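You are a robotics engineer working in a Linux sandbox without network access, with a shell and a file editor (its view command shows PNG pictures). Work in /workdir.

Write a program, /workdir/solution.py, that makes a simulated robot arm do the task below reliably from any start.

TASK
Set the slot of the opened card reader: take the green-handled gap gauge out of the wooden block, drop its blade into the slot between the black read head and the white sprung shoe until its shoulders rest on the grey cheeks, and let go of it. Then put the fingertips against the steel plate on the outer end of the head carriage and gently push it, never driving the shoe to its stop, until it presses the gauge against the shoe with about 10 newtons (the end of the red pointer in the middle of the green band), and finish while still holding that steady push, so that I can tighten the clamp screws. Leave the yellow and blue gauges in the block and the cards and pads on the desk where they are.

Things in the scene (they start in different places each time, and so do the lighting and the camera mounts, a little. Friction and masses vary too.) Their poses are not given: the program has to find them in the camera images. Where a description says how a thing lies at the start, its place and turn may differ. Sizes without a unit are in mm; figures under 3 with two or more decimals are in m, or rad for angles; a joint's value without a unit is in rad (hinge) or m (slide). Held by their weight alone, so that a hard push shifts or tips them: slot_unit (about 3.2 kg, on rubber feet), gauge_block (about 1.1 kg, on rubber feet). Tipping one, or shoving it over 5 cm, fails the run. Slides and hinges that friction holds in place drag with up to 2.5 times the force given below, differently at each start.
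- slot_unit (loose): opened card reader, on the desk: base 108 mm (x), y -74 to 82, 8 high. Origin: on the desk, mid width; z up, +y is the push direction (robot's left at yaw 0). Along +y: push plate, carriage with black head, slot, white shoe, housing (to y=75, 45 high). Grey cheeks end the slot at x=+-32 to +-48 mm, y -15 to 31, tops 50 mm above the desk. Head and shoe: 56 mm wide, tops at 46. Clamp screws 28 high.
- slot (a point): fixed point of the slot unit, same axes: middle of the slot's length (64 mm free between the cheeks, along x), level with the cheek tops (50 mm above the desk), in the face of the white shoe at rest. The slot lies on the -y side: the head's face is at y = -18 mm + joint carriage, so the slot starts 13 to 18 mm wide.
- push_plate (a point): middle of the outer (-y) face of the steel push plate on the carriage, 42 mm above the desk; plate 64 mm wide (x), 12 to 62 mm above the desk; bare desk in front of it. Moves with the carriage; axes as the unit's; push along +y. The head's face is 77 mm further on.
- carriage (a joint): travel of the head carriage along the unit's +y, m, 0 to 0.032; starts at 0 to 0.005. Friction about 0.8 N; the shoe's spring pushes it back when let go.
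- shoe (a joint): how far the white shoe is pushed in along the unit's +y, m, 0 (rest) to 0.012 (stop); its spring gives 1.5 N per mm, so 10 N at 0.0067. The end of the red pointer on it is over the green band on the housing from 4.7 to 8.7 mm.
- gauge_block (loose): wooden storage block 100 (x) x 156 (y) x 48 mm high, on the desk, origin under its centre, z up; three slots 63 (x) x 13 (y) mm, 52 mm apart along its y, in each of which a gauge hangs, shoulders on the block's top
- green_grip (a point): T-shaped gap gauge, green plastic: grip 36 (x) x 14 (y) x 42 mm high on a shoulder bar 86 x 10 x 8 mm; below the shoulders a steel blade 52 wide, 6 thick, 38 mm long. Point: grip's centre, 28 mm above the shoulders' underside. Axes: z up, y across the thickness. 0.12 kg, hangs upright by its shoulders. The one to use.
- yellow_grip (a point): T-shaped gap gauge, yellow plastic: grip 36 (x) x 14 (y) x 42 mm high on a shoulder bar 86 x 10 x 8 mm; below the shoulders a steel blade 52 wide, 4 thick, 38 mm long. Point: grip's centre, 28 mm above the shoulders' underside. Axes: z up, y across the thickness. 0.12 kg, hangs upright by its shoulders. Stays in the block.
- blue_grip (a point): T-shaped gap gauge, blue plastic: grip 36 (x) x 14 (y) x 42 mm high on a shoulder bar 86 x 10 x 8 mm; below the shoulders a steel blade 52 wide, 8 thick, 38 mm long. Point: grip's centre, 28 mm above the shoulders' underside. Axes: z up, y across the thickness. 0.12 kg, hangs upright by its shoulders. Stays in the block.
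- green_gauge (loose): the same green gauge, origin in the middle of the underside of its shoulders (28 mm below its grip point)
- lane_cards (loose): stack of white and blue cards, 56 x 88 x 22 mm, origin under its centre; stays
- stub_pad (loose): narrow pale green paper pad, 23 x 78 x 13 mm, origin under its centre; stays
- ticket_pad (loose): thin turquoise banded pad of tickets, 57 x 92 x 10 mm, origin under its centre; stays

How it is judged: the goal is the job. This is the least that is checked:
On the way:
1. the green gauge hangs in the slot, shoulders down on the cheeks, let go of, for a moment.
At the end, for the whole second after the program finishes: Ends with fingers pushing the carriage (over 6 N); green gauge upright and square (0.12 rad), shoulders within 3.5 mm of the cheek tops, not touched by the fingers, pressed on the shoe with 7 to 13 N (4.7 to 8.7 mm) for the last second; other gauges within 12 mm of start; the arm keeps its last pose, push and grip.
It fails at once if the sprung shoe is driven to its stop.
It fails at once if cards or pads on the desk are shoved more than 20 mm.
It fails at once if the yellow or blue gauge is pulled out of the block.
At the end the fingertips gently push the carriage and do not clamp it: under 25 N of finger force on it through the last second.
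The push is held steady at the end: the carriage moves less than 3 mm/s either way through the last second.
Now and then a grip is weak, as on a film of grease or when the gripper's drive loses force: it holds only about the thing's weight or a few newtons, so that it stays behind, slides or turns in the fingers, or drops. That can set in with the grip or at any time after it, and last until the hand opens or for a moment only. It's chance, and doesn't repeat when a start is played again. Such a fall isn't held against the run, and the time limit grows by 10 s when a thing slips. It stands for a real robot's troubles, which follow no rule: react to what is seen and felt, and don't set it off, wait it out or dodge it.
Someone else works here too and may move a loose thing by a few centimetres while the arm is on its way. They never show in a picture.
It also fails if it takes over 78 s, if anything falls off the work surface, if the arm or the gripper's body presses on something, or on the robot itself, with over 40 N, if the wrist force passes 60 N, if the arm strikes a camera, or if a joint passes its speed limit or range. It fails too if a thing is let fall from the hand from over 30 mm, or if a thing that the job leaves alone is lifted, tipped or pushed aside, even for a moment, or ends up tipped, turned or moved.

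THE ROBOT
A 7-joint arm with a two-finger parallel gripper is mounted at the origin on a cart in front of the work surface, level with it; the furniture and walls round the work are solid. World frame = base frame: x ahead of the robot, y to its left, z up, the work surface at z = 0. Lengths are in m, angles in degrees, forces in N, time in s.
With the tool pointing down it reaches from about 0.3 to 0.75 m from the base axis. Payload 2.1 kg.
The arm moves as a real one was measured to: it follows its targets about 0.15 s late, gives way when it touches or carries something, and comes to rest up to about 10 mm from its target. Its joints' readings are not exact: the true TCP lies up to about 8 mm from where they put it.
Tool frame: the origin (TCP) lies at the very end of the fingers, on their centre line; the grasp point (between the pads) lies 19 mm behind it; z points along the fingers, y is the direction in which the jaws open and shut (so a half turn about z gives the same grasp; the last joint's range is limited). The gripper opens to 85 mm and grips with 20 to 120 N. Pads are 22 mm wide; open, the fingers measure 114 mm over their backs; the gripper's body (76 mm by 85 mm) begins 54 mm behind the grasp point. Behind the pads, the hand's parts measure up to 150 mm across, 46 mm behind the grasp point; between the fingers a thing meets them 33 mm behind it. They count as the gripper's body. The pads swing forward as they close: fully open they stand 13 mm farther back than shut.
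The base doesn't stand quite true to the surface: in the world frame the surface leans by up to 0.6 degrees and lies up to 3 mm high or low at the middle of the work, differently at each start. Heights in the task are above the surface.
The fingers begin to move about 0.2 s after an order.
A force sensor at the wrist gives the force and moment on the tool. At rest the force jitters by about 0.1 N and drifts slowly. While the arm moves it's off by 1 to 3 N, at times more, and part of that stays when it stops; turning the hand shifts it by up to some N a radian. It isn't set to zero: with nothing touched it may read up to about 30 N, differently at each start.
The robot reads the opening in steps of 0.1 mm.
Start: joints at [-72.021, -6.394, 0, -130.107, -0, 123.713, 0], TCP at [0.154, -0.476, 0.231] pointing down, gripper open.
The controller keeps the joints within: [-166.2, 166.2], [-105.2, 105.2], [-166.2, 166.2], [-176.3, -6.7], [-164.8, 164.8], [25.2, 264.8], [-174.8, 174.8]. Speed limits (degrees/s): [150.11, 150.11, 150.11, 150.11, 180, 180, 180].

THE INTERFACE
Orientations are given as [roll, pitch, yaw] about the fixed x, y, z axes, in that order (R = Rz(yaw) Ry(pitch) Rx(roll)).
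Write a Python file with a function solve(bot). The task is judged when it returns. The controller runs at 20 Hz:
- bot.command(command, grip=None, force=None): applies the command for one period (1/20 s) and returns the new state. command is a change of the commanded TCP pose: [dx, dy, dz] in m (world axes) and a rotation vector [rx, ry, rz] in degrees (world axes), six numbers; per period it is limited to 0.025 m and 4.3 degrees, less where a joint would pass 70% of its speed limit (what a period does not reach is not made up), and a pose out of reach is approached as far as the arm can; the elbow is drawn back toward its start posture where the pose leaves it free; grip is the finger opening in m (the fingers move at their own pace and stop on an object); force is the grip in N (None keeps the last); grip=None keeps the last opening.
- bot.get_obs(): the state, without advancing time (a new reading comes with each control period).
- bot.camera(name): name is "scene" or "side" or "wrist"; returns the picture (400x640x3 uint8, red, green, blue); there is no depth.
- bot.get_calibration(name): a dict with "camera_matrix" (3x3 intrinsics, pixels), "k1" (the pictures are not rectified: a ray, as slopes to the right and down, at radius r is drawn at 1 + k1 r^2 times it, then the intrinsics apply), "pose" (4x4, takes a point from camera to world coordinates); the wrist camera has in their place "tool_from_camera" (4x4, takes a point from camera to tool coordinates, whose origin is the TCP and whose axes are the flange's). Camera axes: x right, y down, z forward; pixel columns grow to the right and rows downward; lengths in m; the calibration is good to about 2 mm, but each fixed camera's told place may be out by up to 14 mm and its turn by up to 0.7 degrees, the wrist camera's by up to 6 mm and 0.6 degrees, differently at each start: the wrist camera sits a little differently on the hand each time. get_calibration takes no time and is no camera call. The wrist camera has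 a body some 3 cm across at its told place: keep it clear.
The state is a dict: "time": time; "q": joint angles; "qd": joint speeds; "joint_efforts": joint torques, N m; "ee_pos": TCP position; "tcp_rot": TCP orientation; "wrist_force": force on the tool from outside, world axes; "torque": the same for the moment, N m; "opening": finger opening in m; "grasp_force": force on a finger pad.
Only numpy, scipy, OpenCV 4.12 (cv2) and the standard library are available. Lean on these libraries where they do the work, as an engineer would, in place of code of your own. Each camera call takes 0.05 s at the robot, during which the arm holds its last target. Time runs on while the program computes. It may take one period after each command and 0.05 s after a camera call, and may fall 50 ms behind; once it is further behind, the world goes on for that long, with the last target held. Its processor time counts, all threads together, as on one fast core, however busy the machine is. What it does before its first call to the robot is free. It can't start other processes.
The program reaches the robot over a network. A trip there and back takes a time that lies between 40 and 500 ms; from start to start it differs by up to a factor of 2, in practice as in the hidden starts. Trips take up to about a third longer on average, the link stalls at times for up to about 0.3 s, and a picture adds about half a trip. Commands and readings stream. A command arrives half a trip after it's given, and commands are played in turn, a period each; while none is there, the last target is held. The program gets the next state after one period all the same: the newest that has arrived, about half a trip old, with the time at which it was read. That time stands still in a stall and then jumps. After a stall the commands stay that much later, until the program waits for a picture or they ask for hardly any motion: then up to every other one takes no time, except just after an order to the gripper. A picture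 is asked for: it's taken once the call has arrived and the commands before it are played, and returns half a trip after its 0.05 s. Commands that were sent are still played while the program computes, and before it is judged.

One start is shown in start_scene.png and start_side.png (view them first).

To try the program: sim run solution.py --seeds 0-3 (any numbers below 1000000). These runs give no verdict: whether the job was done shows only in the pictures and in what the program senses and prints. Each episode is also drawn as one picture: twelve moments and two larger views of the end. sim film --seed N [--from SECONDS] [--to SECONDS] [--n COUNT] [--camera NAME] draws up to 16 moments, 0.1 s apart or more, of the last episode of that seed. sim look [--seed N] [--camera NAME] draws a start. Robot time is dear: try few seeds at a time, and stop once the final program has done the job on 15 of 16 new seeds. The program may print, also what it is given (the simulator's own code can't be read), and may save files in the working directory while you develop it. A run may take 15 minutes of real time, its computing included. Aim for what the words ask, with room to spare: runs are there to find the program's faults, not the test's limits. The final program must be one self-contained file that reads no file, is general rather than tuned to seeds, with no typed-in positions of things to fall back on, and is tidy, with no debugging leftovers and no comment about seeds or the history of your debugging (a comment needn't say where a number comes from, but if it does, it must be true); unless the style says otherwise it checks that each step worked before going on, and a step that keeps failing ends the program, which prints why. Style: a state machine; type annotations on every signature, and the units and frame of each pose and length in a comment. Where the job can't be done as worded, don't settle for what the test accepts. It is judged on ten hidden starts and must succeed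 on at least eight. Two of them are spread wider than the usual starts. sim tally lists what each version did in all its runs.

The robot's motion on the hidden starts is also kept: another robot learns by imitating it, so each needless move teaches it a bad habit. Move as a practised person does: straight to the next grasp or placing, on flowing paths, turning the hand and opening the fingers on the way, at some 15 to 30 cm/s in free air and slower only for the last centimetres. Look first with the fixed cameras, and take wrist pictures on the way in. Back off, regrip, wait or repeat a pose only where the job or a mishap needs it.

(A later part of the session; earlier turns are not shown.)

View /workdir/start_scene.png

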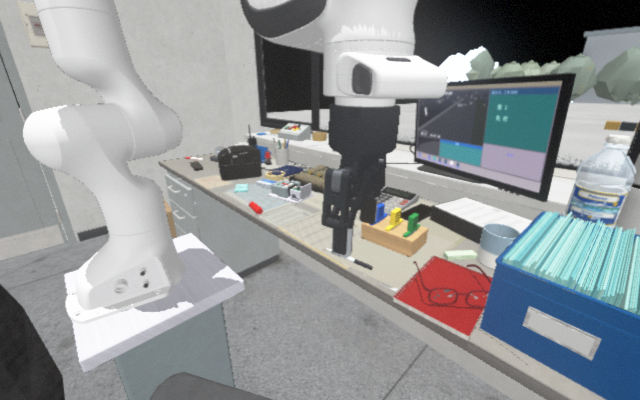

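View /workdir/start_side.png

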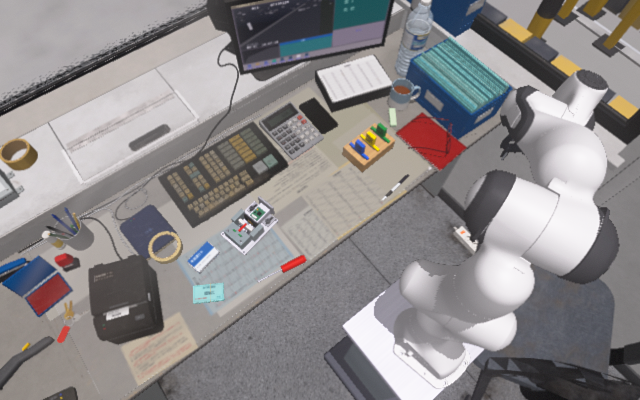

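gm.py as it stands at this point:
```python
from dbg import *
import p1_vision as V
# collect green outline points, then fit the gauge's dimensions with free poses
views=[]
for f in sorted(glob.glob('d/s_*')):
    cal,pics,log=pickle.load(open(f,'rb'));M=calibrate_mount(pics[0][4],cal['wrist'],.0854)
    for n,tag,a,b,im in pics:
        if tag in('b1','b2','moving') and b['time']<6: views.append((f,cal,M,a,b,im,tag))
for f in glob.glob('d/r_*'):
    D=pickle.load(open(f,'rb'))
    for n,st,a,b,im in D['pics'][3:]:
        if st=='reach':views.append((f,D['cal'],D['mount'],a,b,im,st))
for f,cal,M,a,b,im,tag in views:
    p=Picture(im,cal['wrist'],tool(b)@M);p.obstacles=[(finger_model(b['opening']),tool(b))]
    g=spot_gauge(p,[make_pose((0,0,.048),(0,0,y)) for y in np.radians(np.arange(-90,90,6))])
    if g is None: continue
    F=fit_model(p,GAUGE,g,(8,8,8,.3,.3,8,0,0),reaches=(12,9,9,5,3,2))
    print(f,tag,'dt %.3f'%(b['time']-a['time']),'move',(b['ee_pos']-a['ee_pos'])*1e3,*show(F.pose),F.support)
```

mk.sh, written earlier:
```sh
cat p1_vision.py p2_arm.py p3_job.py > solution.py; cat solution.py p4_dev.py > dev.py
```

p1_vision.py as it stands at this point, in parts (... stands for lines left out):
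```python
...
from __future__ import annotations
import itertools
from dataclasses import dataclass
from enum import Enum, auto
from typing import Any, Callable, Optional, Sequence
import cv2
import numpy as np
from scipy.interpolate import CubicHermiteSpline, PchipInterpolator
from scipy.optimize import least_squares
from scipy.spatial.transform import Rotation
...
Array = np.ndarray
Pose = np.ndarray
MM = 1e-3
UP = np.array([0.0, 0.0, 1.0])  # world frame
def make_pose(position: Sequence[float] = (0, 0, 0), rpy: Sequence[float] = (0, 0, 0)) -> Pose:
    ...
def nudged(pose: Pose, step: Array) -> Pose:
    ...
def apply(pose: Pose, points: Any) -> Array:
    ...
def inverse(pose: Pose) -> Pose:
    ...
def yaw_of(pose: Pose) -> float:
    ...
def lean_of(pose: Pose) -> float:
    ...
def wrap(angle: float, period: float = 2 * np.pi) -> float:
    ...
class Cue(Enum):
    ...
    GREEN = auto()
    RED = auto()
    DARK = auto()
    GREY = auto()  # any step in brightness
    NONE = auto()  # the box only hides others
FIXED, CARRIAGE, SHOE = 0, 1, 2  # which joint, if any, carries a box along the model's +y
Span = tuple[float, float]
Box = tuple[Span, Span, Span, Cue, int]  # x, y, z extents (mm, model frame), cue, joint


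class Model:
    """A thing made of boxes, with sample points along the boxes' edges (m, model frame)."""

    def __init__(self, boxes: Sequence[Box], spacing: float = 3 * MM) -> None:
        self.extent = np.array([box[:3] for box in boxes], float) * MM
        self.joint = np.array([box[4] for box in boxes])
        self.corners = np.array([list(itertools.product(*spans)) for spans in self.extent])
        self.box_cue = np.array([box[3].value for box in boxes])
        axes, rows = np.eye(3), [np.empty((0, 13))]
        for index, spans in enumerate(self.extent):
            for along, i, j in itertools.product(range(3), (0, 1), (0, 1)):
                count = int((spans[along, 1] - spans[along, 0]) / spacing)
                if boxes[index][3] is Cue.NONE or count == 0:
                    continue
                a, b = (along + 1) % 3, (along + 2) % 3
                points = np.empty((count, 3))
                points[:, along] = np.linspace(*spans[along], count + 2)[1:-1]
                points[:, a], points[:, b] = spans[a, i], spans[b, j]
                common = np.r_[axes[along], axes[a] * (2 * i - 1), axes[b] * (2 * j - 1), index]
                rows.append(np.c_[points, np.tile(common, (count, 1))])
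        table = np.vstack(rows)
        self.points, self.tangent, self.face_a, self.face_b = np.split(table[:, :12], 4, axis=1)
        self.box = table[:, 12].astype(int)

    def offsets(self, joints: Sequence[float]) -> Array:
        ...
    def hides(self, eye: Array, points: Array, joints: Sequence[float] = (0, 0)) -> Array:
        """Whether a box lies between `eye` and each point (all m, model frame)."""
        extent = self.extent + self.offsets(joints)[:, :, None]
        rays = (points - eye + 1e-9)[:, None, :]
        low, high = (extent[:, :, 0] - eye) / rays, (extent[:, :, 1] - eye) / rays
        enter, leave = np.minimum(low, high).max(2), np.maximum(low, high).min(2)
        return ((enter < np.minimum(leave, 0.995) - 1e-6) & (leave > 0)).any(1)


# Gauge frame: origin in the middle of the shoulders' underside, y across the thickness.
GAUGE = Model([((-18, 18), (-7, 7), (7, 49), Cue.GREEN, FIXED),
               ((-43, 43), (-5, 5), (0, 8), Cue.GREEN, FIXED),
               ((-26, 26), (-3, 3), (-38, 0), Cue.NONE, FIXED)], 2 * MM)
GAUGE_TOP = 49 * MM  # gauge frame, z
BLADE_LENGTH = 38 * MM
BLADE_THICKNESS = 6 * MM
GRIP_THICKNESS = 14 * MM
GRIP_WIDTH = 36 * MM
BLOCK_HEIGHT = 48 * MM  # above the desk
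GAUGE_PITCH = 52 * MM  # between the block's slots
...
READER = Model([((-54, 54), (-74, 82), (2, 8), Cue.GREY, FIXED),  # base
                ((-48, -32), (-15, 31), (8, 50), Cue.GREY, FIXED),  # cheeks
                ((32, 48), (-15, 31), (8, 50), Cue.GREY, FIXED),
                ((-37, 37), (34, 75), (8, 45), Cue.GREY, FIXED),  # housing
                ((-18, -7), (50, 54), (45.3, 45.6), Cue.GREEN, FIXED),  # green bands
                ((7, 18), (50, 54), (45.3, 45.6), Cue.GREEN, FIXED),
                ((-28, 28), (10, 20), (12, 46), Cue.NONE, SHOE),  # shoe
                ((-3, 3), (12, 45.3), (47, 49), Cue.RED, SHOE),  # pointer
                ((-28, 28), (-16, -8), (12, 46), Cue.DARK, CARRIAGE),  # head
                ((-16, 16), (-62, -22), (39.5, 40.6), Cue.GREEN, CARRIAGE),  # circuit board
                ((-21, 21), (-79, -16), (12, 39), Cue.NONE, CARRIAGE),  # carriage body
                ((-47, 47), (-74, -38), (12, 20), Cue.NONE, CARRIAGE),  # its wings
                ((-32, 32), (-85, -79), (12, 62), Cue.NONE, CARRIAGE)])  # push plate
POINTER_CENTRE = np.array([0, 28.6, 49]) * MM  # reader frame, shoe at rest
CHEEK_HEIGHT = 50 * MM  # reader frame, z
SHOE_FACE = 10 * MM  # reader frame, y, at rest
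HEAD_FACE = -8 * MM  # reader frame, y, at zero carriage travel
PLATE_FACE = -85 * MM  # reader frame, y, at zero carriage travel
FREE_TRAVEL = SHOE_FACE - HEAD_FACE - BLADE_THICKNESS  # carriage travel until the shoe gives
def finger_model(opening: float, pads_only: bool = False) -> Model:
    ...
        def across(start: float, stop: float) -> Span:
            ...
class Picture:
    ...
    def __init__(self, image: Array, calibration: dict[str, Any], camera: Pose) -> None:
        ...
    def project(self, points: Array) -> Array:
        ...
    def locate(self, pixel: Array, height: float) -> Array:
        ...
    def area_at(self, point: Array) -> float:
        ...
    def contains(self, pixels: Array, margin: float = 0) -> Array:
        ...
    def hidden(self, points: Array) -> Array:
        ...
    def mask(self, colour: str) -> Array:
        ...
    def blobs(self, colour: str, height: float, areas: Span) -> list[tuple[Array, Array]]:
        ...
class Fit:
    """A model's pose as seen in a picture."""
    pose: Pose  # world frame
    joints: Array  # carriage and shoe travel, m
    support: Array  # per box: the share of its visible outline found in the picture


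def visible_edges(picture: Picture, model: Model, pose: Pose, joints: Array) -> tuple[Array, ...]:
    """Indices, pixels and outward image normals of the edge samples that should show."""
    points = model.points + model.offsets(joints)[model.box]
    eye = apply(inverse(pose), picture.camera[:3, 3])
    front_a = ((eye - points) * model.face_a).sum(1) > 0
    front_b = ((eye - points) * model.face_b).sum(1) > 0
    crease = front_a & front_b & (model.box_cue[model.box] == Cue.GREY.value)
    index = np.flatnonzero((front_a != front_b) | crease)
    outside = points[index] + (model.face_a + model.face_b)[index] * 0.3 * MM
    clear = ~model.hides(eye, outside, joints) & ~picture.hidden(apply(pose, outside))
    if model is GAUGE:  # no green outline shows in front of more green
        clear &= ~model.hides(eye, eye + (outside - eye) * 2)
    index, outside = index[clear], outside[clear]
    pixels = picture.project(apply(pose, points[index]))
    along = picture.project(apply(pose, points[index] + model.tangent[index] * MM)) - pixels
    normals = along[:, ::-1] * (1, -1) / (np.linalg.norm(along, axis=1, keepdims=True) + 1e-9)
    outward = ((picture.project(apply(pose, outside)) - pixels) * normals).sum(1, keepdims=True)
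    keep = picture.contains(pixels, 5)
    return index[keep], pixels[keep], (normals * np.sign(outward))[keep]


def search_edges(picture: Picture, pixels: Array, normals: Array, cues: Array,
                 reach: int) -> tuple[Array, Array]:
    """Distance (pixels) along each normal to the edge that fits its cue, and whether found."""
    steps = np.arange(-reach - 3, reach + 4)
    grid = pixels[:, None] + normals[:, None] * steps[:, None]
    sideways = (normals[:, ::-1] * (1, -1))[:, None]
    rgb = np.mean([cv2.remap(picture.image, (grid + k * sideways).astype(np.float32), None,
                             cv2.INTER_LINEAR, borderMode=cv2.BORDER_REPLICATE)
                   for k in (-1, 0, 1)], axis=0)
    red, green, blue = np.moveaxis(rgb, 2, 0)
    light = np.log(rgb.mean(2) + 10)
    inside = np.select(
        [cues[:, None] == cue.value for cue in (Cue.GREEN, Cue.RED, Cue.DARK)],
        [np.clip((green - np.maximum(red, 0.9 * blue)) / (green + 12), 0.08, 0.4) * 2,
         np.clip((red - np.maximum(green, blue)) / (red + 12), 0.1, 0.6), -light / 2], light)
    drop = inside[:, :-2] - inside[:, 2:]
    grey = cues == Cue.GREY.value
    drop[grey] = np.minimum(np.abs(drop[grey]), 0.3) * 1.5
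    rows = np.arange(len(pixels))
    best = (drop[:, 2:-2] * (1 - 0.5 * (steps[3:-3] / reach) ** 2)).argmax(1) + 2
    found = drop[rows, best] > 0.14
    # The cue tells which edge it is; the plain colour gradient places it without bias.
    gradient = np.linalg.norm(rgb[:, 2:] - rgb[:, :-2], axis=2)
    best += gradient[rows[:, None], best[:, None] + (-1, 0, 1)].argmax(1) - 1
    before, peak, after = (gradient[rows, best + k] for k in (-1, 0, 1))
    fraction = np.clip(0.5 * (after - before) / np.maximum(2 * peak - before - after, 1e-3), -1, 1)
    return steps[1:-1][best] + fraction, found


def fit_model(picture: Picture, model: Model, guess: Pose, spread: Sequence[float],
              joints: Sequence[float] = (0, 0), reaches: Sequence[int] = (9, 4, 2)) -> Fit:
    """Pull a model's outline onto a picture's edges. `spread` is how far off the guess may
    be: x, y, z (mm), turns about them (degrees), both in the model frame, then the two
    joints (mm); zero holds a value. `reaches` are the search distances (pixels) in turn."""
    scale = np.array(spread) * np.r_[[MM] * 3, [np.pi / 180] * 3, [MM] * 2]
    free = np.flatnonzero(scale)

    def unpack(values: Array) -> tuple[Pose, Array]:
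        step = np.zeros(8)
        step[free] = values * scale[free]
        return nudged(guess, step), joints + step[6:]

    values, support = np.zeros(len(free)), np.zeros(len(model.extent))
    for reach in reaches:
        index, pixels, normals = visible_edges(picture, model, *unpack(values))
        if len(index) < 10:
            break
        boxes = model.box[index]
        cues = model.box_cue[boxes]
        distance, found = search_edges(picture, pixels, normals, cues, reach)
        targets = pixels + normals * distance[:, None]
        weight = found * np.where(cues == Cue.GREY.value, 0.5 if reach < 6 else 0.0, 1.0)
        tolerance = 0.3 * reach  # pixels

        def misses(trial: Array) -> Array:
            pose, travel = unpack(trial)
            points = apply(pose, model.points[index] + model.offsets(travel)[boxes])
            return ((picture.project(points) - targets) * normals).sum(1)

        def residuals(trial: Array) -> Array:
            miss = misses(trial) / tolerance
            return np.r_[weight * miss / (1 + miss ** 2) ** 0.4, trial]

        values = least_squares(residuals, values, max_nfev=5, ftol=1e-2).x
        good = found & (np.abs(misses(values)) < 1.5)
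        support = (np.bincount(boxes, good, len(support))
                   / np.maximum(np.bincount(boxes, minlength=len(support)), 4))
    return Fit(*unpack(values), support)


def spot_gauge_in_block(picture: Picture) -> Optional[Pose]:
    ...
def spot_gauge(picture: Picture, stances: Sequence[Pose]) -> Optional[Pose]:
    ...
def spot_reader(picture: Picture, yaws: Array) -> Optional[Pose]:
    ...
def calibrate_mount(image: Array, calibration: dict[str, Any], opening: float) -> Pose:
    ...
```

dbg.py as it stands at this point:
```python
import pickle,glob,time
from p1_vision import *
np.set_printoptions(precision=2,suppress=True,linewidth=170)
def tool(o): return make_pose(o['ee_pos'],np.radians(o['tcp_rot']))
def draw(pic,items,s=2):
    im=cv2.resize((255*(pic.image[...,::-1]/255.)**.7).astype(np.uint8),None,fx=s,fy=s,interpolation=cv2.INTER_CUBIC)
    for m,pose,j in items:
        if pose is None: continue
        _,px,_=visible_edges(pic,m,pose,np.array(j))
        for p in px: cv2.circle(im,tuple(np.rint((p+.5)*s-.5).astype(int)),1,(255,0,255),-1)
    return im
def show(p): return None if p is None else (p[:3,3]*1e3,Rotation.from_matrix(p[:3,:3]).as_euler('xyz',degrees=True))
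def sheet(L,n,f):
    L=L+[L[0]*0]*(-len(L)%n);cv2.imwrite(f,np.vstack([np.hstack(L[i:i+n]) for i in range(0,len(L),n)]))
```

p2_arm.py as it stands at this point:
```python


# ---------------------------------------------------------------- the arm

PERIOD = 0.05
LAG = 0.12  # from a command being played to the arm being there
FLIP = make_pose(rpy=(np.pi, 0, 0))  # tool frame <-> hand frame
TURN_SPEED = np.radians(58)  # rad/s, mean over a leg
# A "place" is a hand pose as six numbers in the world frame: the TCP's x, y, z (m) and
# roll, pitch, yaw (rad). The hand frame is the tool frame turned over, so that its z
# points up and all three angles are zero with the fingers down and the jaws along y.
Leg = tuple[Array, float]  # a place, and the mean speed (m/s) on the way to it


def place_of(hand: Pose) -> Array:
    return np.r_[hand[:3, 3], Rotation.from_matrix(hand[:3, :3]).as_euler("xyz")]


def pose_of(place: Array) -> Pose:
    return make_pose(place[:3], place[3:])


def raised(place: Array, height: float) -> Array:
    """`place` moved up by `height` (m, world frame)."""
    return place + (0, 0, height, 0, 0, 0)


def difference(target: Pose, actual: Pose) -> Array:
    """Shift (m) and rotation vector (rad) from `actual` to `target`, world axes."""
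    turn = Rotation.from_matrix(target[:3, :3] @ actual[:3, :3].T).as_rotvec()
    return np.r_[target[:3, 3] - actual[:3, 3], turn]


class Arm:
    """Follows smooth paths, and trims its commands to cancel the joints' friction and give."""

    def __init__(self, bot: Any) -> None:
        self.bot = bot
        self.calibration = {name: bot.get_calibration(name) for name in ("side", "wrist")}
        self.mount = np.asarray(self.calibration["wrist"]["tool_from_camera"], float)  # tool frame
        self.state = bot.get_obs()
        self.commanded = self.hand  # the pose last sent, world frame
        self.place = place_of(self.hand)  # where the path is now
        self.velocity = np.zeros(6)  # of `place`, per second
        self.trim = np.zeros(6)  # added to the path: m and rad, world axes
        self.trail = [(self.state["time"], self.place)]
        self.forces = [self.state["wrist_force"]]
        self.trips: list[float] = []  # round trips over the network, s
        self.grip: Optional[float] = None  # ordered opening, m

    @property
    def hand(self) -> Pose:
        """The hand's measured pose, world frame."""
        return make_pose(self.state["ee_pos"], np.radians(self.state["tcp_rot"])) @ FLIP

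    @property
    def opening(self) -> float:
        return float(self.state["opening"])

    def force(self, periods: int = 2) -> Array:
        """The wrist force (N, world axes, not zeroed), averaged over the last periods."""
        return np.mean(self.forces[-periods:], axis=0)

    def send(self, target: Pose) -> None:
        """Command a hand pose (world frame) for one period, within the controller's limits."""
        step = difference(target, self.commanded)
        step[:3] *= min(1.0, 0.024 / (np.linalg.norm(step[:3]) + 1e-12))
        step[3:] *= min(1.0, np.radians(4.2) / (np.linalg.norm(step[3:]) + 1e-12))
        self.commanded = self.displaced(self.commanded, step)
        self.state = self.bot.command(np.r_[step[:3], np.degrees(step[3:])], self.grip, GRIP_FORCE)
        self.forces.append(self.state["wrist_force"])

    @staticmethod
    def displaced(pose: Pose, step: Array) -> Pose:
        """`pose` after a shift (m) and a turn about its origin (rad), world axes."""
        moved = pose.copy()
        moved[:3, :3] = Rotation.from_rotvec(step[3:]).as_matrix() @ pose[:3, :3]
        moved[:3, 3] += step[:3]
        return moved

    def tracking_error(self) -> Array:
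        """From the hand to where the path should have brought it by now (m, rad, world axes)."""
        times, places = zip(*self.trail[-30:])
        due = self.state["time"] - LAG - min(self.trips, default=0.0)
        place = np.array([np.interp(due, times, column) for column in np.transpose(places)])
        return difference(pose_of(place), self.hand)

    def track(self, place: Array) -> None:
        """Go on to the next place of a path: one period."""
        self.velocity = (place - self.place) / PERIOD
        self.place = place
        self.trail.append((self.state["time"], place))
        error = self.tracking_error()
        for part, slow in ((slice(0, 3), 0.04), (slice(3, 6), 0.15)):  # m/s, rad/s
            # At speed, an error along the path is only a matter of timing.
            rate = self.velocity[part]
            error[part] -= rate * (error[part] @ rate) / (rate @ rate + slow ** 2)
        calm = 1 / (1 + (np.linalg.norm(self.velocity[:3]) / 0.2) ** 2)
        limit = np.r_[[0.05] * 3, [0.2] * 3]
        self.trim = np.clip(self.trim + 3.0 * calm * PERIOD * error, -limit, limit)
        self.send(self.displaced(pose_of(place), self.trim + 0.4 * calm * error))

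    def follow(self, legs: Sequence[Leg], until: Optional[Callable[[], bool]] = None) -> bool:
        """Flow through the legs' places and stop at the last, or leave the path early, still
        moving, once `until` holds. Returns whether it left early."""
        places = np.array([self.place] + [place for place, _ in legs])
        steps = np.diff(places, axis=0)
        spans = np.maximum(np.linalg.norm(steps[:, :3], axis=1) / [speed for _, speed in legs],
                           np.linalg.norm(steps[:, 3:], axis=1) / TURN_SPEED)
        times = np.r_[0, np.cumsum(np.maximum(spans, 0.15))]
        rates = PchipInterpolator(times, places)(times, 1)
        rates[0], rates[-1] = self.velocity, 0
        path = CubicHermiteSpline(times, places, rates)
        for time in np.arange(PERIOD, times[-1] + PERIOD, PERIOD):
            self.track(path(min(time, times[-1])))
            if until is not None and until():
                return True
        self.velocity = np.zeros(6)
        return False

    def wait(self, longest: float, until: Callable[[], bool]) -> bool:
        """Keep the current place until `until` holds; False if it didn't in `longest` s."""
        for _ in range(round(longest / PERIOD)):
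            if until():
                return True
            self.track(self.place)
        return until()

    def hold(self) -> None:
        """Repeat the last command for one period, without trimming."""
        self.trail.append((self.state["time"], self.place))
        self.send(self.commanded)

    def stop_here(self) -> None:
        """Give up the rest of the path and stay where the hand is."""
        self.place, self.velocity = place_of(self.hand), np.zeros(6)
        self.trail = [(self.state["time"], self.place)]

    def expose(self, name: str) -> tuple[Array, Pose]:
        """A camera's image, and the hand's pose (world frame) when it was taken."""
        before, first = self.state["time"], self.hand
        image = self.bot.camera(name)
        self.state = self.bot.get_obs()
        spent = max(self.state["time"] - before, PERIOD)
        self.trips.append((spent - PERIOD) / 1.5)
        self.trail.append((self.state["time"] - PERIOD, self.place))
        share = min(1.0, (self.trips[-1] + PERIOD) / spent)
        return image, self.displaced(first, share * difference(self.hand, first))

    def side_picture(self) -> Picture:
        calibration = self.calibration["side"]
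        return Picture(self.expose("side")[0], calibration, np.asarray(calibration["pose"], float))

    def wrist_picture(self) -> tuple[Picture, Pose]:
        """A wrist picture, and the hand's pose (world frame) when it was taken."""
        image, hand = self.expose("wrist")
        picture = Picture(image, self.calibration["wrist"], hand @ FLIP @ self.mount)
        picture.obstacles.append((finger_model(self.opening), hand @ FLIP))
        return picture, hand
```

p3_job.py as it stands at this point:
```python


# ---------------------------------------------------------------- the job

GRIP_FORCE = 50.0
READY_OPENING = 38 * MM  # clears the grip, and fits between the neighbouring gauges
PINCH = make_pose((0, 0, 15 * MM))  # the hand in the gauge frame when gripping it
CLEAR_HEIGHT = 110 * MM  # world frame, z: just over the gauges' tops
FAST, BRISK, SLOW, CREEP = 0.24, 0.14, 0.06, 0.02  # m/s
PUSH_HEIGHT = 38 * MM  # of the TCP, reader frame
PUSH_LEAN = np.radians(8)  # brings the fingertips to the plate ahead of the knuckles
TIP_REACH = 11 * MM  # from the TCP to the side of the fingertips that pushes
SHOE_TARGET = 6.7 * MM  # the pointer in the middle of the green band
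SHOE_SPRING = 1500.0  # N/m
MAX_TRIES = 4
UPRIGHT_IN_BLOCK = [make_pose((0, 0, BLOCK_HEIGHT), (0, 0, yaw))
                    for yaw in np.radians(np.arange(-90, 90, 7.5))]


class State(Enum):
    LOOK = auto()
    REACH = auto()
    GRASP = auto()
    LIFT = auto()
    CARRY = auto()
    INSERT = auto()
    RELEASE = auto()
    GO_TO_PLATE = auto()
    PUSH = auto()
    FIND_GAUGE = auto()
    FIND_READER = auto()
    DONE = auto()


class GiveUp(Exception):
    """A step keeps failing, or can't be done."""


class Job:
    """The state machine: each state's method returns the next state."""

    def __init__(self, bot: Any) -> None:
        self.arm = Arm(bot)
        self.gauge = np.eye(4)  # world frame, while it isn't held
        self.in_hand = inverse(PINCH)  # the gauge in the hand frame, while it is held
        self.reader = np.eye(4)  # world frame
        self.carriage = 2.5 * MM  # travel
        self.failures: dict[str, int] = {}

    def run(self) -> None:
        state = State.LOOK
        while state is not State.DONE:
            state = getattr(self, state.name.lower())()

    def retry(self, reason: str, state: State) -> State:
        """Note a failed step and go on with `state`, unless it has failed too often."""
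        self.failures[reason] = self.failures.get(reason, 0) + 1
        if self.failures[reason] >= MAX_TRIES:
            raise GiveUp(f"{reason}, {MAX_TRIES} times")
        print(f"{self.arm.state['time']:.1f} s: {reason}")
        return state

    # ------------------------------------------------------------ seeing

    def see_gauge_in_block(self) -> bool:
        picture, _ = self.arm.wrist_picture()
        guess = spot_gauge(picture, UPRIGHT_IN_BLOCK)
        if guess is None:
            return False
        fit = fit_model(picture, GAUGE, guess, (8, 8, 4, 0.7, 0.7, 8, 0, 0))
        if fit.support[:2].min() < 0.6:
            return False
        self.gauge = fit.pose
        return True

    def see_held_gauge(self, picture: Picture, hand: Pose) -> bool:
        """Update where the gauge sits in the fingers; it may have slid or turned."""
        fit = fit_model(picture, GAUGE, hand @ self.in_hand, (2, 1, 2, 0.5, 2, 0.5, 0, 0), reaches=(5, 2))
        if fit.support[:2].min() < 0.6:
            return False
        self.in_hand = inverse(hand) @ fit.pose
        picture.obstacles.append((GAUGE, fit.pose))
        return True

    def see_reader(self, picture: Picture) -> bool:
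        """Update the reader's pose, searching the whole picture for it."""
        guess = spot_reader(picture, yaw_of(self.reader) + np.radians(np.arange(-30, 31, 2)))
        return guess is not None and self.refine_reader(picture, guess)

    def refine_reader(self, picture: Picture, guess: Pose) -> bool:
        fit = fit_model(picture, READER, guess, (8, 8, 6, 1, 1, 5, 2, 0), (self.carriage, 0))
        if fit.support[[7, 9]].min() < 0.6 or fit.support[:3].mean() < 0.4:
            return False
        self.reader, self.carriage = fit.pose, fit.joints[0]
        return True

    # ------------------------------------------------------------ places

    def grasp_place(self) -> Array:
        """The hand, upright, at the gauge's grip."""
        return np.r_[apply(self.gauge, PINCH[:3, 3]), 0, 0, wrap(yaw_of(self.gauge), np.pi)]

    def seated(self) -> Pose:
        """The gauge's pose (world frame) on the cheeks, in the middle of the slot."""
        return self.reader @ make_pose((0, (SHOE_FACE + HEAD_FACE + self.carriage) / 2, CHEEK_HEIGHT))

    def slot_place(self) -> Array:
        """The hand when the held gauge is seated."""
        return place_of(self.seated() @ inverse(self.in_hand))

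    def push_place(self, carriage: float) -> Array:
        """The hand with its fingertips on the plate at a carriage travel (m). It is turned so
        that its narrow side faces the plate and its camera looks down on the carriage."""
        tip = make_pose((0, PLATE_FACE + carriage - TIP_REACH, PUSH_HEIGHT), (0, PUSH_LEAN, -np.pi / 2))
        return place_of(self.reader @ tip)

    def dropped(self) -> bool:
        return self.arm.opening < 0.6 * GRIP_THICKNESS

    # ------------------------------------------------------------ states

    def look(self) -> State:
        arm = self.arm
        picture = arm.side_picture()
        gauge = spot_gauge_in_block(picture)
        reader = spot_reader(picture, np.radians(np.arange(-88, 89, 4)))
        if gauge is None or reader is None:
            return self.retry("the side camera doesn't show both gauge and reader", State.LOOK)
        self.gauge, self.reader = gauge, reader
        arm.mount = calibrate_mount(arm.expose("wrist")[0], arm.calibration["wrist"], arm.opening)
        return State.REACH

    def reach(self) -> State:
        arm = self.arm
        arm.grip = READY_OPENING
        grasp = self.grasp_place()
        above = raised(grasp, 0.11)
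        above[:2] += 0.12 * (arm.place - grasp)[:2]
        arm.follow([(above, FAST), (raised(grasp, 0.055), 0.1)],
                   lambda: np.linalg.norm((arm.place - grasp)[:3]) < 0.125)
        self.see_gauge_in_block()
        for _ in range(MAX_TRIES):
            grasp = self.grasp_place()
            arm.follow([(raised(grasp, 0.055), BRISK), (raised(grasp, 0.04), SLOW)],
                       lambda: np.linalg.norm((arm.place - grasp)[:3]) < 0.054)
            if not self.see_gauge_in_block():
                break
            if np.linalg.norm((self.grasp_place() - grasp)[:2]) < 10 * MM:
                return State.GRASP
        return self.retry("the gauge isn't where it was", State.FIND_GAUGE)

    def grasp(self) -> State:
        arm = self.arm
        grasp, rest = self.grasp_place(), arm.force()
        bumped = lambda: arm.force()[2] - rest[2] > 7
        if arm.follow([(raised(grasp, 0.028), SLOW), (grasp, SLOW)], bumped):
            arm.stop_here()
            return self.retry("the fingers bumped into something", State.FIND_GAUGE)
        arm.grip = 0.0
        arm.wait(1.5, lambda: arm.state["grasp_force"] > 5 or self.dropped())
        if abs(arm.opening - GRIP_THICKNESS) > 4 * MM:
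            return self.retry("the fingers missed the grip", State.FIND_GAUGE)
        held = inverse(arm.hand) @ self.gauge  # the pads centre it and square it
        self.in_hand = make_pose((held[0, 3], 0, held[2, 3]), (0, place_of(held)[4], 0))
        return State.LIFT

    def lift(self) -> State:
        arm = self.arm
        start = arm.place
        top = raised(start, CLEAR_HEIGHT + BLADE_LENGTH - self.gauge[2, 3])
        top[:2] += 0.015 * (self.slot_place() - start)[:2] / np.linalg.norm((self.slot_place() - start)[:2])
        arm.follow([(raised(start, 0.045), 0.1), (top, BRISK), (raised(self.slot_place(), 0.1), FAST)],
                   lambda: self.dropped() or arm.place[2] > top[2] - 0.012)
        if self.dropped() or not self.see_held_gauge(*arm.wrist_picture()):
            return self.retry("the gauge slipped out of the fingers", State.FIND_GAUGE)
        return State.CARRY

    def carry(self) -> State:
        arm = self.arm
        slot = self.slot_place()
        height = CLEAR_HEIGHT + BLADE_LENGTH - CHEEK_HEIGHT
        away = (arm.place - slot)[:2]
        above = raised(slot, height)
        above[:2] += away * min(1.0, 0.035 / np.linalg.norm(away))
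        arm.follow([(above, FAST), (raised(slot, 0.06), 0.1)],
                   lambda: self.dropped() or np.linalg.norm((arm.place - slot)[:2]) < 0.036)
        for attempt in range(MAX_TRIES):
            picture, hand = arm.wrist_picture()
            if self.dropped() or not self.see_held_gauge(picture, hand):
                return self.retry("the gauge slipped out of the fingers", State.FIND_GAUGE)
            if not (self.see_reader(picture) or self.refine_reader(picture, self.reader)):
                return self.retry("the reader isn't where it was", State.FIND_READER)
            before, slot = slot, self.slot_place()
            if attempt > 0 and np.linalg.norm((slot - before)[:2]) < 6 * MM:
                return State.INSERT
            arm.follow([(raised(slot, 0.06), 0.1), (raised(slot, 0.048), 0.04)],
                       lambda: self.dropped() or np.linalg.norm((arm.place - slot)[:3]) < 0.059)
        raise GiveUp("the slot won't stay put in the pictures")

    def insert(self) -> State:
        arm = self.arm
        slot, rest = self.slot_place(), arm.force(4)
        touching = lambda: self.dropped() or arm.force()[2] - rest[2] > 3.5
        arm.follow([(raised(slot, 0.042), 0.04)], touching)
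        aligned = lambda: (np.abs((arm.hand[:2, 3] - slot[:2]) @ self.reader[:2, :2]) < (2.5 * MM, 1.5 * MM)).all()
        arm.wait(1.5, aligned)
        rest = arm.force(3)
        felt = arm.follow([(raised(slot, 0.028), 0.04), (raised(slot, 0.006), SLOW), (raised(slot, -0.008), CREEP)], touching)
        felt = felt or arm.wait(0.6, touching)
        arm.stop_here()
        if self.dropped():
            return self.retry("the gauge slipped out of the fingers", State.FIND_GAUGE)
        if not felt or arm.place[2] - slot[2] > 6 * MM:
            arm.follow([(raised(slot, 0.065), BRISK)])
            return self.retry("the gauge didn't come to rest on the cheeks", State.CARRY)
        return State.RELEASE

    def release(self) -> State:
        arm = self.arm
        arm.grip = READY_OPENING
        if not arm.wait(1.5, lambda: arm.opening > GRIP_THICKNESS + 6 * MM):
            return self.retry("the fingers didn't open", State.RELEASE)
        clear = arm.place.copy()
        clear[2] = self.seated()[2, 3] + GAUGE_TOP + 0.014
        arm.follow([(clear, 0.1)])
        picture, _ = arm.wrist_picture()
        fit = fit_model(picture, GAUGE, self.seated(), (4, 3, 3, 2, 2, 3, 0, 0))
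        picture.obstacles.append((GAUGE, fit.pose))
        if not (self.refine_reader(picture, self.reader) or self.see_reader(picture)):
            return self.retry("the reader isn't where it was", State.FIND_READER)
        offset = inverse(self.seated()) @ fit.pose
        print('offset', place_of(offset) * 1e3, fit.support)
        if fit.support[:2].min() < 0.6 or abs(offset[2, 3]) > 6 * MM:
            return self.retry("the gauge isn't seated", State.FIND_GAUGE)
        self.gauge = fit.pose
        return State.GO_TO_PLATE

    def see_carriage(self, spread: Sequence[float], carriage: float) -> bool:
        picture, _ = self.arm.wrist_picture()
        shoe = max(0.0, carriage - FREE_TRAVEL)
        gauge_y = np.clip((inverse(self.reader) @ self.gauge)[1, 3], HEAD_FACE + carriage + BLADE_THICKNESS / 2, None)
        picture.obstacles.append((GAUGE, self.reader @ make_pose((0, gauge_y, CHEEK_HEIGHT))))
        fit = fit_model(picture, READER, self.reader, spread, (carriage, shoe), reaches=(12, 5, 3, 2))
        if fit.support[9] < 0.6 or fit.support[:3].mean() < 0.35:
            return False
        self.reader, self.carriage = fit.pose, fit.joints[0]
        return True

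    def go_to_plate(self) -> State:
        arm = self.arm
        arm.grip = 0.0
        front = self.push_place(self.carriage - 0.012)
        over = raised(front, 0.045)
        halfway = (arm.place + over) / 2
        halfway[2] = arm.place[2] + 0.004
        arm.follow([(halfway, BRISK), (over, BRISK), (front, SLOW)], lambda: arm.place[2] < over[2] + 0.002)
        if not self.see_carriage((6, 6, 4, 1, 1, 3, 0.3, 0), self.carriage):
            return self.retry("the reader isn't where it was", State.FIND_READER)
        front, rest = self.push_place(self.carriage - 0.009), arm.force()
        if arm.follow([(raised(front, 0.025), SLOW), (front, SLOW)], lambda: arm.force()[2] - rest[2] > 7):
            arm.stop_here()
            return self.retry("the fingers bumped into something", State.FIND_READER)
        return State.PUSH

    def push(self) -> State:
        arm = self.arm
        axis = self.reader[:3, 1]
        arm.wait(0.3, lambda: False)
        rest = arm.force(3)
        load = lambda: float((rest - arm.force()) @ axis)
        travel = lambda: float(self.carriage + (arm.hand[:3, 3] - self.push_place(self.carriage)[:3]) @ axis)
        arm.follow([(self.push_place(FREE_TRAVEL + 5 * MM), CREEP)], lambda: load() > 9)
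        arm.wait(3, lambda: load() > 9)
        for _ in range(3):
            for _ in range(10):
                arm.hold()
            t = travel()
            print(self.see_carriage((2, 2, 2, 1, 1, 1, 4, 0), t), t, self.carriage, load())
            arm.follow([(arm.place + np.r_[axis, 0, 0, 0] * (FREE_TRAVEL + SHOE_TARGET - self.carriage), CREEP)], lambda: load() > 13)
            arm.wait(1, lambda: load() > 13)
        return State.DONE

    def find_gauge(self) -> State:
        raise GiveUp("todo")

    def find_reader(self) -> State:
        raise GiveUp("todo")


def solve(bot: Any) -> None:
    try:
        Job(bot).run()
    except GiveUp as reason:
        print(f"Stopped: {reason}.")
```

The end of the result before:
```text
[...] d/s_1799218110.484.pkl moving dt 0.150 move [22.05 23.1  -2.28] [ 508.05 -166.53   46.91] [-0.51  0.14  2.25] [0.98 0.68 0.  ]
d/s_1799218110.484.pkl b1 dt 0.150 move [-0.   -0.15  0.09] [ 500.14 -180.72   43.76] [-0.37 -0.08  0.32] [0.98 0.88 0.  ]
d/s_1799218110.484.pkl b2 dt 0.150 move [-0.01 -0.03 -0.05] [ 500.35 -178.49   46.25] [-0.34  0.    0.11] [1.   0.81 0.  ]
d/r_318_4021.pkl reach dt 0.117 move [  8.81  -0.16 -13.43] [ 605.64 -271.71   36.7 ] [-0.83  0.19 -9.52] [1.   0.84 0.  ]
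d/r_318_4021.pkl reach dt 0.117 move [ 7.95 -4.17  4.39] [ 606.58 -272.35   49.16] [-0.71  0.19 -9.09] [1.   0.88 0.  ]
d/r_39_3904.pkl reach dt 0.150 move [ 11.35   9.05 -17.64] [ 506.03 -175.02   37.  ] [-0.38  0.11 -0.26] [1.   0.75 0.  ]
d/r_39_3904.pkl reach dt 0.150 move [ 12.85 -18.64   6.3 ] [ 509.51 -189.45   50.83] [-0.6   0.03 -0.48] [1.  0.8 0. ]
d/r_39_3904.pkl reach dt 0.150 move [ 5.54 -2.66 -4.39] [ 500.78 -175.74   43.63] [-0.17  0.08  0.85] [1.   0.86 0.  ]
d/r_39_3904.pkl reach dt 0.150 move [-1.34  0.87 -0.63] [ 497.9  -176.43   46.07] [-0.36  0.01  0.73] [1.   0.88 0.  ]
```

```bash
cd /workdir; python3 - <<'E'
s=open('p1_vision.py').read()
s=s.replace('''    def __init__(self, boxes: Sequence[Box], spacing: float = 3 * MM) -> None:
''','''    def __init__(self, boxes: Sequence[Box], spacing: float = 3 * MM, rounding: float = 0) -> None:
        self.rounding = rounding  # radius of the boxes' edges, m
''')
a=s.index('def visible_edges');b=s.index('def search_edges')
s=s[:a]+'''def visible_edges(picture: Picture, model: Model, pose: Pose, joints: Array) -> tuple[Array, ...]:
    """The edge samples that should show: their boxes, points (m, model frame, joints at zero),
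    pixels and outward image normals."""
    eye = apply(inverse(pose), picture.camera[:3, 3])
    shift = model.offsets(joints)[model.box]
    view = eye - model.points - shift
    facing_a = (view * model.face_a).sum(1, keepdims=True)
    facing_b = (view * model.face_b).sum(1, keepdims=True)
    outline = ((facing_a > 0) != (facing_b > 0))[:, 0]
    crease = ((facing_a > 0) & (facing_b > 0))[:, 0] & (model.box_cue[model.box] == Cue.GREY.value)
    corner = model.face_a + model.face_b
    grazing = (abs(facing_b) * model.face_a + abs(facing_a) * model.face_b) / np.hypot(facing_a, facing_b)
    points = model.points + model.rounding * (grazing - corner)  # where the view grazes a round edge
    index = np.flatnonzero(outline | crease)
    outside = (model.points + shift + corner * 0.3 * MM)[index]
    far = eye + (outside - eye) * (2 if model is GAUGE else 1)  # green can't show against green
    index = index[~model.hides(eye, far, joints) & ~picture.hidden(apply(pose, outside))]
    pixels, ahead, beside = (picture.project(apply(pose, (points + shift + step)[index]))
                             for step in (0, model.tangent * MM, corner * MM))
    along = ahead - pixels
    normals = along[:, ::-1] * (1, -1) / (np.linalg.norm(along, axis=1, keepdims=True) + 1e-9)
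    normals *= np.sign(((beside - pixels) * normals).sum(1, keepdims=True))
    keep = picture.contains(pixels, 5)
    return model.box[index][keep], points[index][keep], pixels[keep], normals[keep]


'''+s[b:]
s=s.replace('''        index, pixels, normals = visible_edges(picture, model, *unpack(values))
        if len(index) < 10:
            break
        boxes = model.box[index]
''','''        boxes, points, pixels, normals = visible_edges(picture, model, *unpack(values))
        if len(boxes) < 10:
            break
''').replace('''            points = apply(pose, model.points[index] + model.offsets(travel)[boxes])
            return ((picture.project(points) - targets) * normals).sum(1)''','''            drawn = picture.project(apply(pose, points + model.offsets(travel)[boxes]))
            return ((drawn - targets) * normals).sum(1)''')
open('p1_vision.py','w').write(s)
s=open('dbg.py').read().replace('_,px,_=vis','_,_,px,_=vis');open('dbg.py','w').write(s)
s=open('p2_arm.py').read().replace("share = min(1.0, (self.trips[-1] + PERIOD) / spent)","share = self.trips[-1] / spent  # it is taken one trip after the last reading");open('p2_arm.py','w').write(s)
E
cat > gm.py <<'E'
from dbg import *
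import p1_vision as V
views=[]
for f in sorted(glob.glob('d/s_*')):
    cal,pics,log=pickle.load(open(f,'rb'));M=calibrate_mount(pics[0][4],cal['wrist'],.0854)
    for n,tag,a,b,im in pics:
        if tag in('b1','b2','moving') and b['time']<6: views.append((f,cal,M,a,b,im,tag))
for f in glob.glob('d/r_*'):
    D=pickle.load(open(f,'rb'))
    for n,st,a,b,im in D['pics'][3:]:
        if st in('reach','lift'):views.append((f,D['cal'],D['mount'],a,b,im,st))
P=[]
for f,cal,M,a,b,im,tag in views:
    dt=b['time']-a['time'];H=tool(a);H[:3,3]+=(b['ee_pos']-a['ee_pos'])*(dt-.05)/1.5/dt
    p=Picture(im,cal['wrist'],H@M);p.obstacles=[(finger_model(b['opening']),H)]
    g=spot_gauge(p,[make_pose((0,0,.048 if tag!='lift' else H[2,3]-.012),(0,0,y)) for y in np.radians(np.arange(-90,90,6))])
    if g is not None: P.append((p,g,tag))
def cost(d,pr=False):
    V.GAUGE=m=Model([((-d[0],d[0]),(-d[1],d[1]),(d[6],d[2]),Cue.GREEN,0),((-43,43),(-d[3],d[3]),(0,d[4]),Cue.GREEN,0),((-26,26),(-3,3),(-38,0),Cue.NONE,0)],.002,d[5]*1e-3)
    c=[]
    for p,g,tag in P:
        F=fit_model(p,m,g,(8,8,8,.7,.7,8,0,0),reaches=(12,9,5,3))
        bx,pt,px,n=visible_edges(p,m,F.pose,F.joints);ds,fo=search_edges(p,px,n,m.box_cue[bx],4);c.append(np.minimum(ds**2,4)[fo].mean())
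        if pr:print(tag,*show(F.pose),F.support,c[-1].round(2))
    return np.mean(c)
for r in (0,1,1.5,2,3):
  for t in (7,6.7):
    print(r,t,[round(cost([18,t,top,5,8,r,7]),3) for top in (48,49,50)])
cost([18,7,49,5,8,1.5,7],True)
E
python3 gm.py
```

```text
0 7 [np.float64(0.333), np.float64(0.347), np.float64(0.377)]
0 6.7 [np.float64(0.28), np.float64(0.282), np.float64(0.3)]
1 7 [np.float64(0.259), np.float64(0.267), np.float64(0.305)]
1 6.7 [np.float64(0.207), np.float64(0.204), np.float64(0.231)]
1.5 7 [np.float64(0.213), np.float64(0.23), np.float64(0.254)]
1.5 6.7 [np.float64(0.192), np.float64(0.196), np.float64(0.213)]
2 7 [np.float64(0.197), np.float64(0.21), np.float64(0.231)]
2 6.7 [np.float64(0.186), np.float64(0.191), np.float64(0.209)]
3 7 [np.float64(0.178), np.float64(0.185), np.float64(0.205)]
3 6.7 [np.float64(0.216), np.float64(0.215), np.float64(0.224)]
moving [ 597.54 -273.11   48.64] [ -0.66   0.05 -10.29] [0.99 0.63 0.  ] 0.52
b1 [ 596.37 -270.16   52.  ] [-1.15 -0.   -9.38] [1. 1. 0.] 0.08
b2 [ 596.43 -268.95   51.59] [-1.07  0.49 -9.33] [1. 1. 0.] 0.2
moving [ 496.81 -191.97   55.62] [-0.47  0.   -3.37] [1. 1. 0.] 0.09
moving [ 494.01 -185.39   51.67] [-1.06  0.26 -2.26] [1.   0.71 0.  ] 0.47
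b1 [ 495.85 -179.56   52.79] [-0.88 -0.02  0.08] [1. 1. 0.] 0.19
b2 [ 495.66 -177.3    53.74] [-1.06  0.    0.15] [0.95 1.   0.  ] 0.22
reach [ 596.07 -269.76   52.2 ] [-1.13  0.43 -9.24] [0.94 1.   0.  ] 0.29
reach [ 597.54 -268.39   52.63] [-0.97  0.64 -9.27] [1. 1. 0.] 0.32
lift [ 596.   -270.63  122.61] [-0.28 -0.05 -9.31] [1. 1. 0.] 0.17
reach [ 495.64 -178.53   53.85] [-0.86 -0.02  0.24] [1. 1. 0.] 0.18
reach [ 497.88 -177.53   53.31] [-0.66  0.28  0.56] [0.99 1.   0.  ] 0.24
reach [ 494.87 -174.55   51.18] [-0.81  0.43  0.61] [1. 1. 0.] 0.13
reach [ 495.81 -176.59   51.56] [-0.64  0.61  0.27] [1. 1. 0.] 0.12
```

```bash
cd /workdir; python3 - <<'E'
s=open('p1_vision.py').read()
s=s.replace("Cue.NONE, FIXED)], 2 * MM)","Cue.NONE, FIXED)], 2 * MM, 1.5 * MM)")
open('p1_vision.py','w').write(s)
s=open('p2_arm.py').read()
a=s.index('    def follow');b=s.index('    def wait')
s=s[:a]+'''    def follow(self, legs: Sequence[Leg], until: Optional[Callable[[], bool]] = None,
               onward: Optional[Leg] = None) -> bool:
        """Flow through the legs' places. Ends at rest, or on the move if an `onward` leg is
        to come. Leaves the path early once `until` holds, and returns whether it did."""
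        planned = [*legs, onward] if onward else legs
        places = np.array([self.place] + [place for place, _ in planned])
        steps = np.diff(places, axis=0)
        spans = np.maximum(np.linalg.norm(steps[:, :3], axis=1) / [speed for _, speed in planned],
                           np.linalg.norm(steps[:, 3:], axis=1) / TURN_SPEED)
        periods = np.r_[0, np.cumsum(np.maximum(np.ceil(spans / PERIOD), 3))].astype(int)
        times = periods * PERIOD
        rates = PchipInterpolator(times, places)(times, 1)
        rates[0], rates[-1] = self.velocity, 0
        path = CubicHermiteSpline(times, places, rates)
        for period in range(1, periods[len(legs)] + 1):
            self.track(path(period * PERIOD))
            if until is not None and until():
                return True
        self.velocity = rates[len(legs)]
        return False

'''+s[b:]
open('p2_arm.py','w').write(s)
s=open('p3_job.py').read()
s=s.replace("READY_OPENING = 38","READY_OPENING = 32").replace("(0, 0, 15 * MM))  # the hand","(0, 0, 22 * MM))  # the hand")
a=s.index('    def reach');b=s.index('    def release')
s=s[:a]+'''    def reach(self) -> State:
        arm = self.arm
        arm.grip = READY_OPENING
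        grasp = self.grasp_place()
        arm.follow([(short_of(raised(grasp, 0.12), arm.place, 0.015), FAST)], onward=(raised(grasp, 0.05), BRISK))
        self.see_gauge_in_block()
        for _ in range(MAX_TRIES):
            grasp = self.grasp_place()
            arm.follow([(raised(grasp, 0.045), BRISK)], onward=(grasp, SLOW))
            if not self.see_gauge_in_block():
                break
            if np.linalg.norm((self.grasp_place() - grasp)[:2]) < 10 * MM:
                return State.GRASP
        return self.retry("the gauge isn't where it was", State.FIND_GAUGE)

    def grasp(self) -> State:
        arm = self.arm
        grasp, rest = self.grasp_place(), arm.force()
        bumped = lambda: arm.force()[2] - rest[2] > 7
        if arm.follow([(raised(grasp, 0.025), SLOW), (grasp, SLOW)], bumped):
            arm.stop_here()
            return self.retry("the fingers bumped into something", State.FIND_GAUGE)
        arm.grip = 0.0
        arm.wait(1.5, lambda: arm.opening < GRIP_THICKNESS + 2 * MM)
        if abs(arm.opening - GRIP_THICKNESS) > 4 * MM:
            return self.retry("the fingers missed the grip", State.FIND_GAUGE)
        held = inverse(arm.hand) @ self.gauge  # the pads centre it and square it
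        self.in_hand = make_pose((held[0, 3], 0, held[2, 3]), (0, place_of(held)[4], 0))
        return State.LIFT

    def lift(self) -> State:
        arm = self.arm
        start, slot = arm.place, self.slot_place()
        top = short_of(raised(start, CLEAR_HEIGHT + BLADE_LENGTH - self.gauge[2, 3]), slot, 0.012)
        arm.follow([(raised(start, 0.045), 0.1), (top, BRISK)], self.dropped, onward=(raised(slot, 0.1), SLOW))
        if self.dropped() or not self.see_held_gauge(*arm.wrist_picture()):
            return self.retry("the gauge slipped out of the fingers", State.FIND_GAUGE)
        return State.CARRY

    def carry(self) -> State:
        arm = self.arm
        slot = self.slot_place()
        above = short_of(raised(slot, CLEAR_HEIGHT + BLADE_LENGTH - CHEEK_HEIGHT), arm.place, 0.02)
        arm.follow([(above, FAST)], self.dropped, onward=(raised(slot, 0.055), 0.1))
        for attempt in range(MAX_TRIES):
            picture, hand = arm.wrist_picture()
            if self.dropped() or not self.see_held_gauge(picture, hand):
                return self.retry("the gauge slipped out of the fingers", State.FIND_GAUGE)
            if not (self.see_reader(picture) or self.refine_reader(picture, self.reader)):
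                return self.retry("the reader isn't where it was", State.FIND_READER)
            before, slot = slot, self.slot_place()
            if attempt > 0 and np.linalg.norm((slot - before)[:2]) < 6 * MM:
                return State.INSERT
            arm.follow([(raised(slot, 0.055), 0.08)], self.dropped, onward=(slot, 0.04))
        raise GiveUp("the slot won't stay put in the pictures")

    def insert(self) -> State:
        arm = self.arm
        slot, rest = self.slot_place(), arm.force(4)
        touching = lambda: self.dropped() or arm.force()[2] - rest[2] > 3.5
        arm.follow([(raised(slot, 0.04), 0.04)], touching, onward=(slot, 0.04))
        aligned = lambda: (np.abs((arm.hand[:2, 3] - slot[:2]) @ self.reader[:2, :2]) < (3 * MM, 2 * MM)).all()
        arm.wait(1.5, aligned)
        rest = arm.force(3)
        felt = arm.follow([(raised(slot, 0.028), 0.04), (raised(slot, 0.006), SLOW), (raised(slot, -0.008), CREEP)], touching)
        felt = felt or arm.wait(0.6, touching)
        arm.stop_here()
        if self.dropped():
            return self.retry("the gauge slipped out of the fingers", State.FIND_GAUGE)
        if not felt or arm.place[2] - slot[2] > 6 * MM:
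            arm.follow([(raised(slot, 0.065), BRISK)])
            return self.retry("the gauge didn't come to rest on the cheeks", State.CARRY)
        return State.RELEASE

'''+s[b:]
s=s.replace("arm.follow([(halfway, BRISK), (over, BRISK), (front, SLOW)], lambda: arm.place[2] < over[2] + 0.002)","arm.follow([(halfway, BRISK), (over, BRISK)], onward=(front, SLOW))")
open('p3_job.py','w').write(s)
s=open('p2_arm.py').read()
s=s.replace('''def difference(''','''def short_of(place: Array, other: Array, distance: float) -> Array:
    """`place` moved level toward `other` by at most `distance` (m, world frame)."""
    way = (other - place) * (1, 1, 0, 0, 0, 0)
    return place + way * min(1.0, distance / (np.linalg.norm(way) + 1e-9))


def difference(''')
open('p2_arm.py','w').write(s)
E
sh mk.sh; sim run dev.py --seeds 0-1
```

```text
seed 0: ran (23.83 s)
  peaks (forces smoothed over 0.04 s; joint_speed as a share of its limit): {'wrist_N': 14.96, 'joint_speed': 0.34}
  printed:
    offset [  2.35  -0.44   2.03 -12.84  27.78  -2.17] [0.96 1.   0.  ]
    True 0.017055871543497705 0.016194596583948766 8.682292621406974
    True 0.018577037291958275 0.017765523240355786 11.31807234556459
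    True 0.019470202804095456 0.01857345464047289 12.660480200900391
    39_3904 look@0.0 reach@0.3 grasp@3.0 lift@4.2 carry@5.2 insert@7.6 release@8.9 go_to_plate@10.0 push@12.6
seed 1: ran (23.61 s)
  peaks (forces smoothed over 0.04 s; joint_speed as a share of its limit): {'wrist_N': 12.1, 'joint_speed': 0.3}
  printed:
    offset [  1.49  -3.33   1.14 -15.1   36.44 -24.91] [0.92 0.91 0.  ]
    True 0.01682647643228823 0.015330683423876437 7.334213306514712
    True 0.020076497828509357 0.018990700240004793 8.741270496292723
    True 0.01930285585757949 0.018914246323031007 6.642112305318314
    318_4021 look@0.0 reach@0.2 grasp@2.9 lift@4.2 carry@5.2 insert@7.6 release@8.9 go_to_plate@9.8 push@12.4
seed 0 drawn, picture: /workdir/pics/film_14_0.png
seed 1 drawn, picture: /workdir/pics/film_14_1.png
2 run
```

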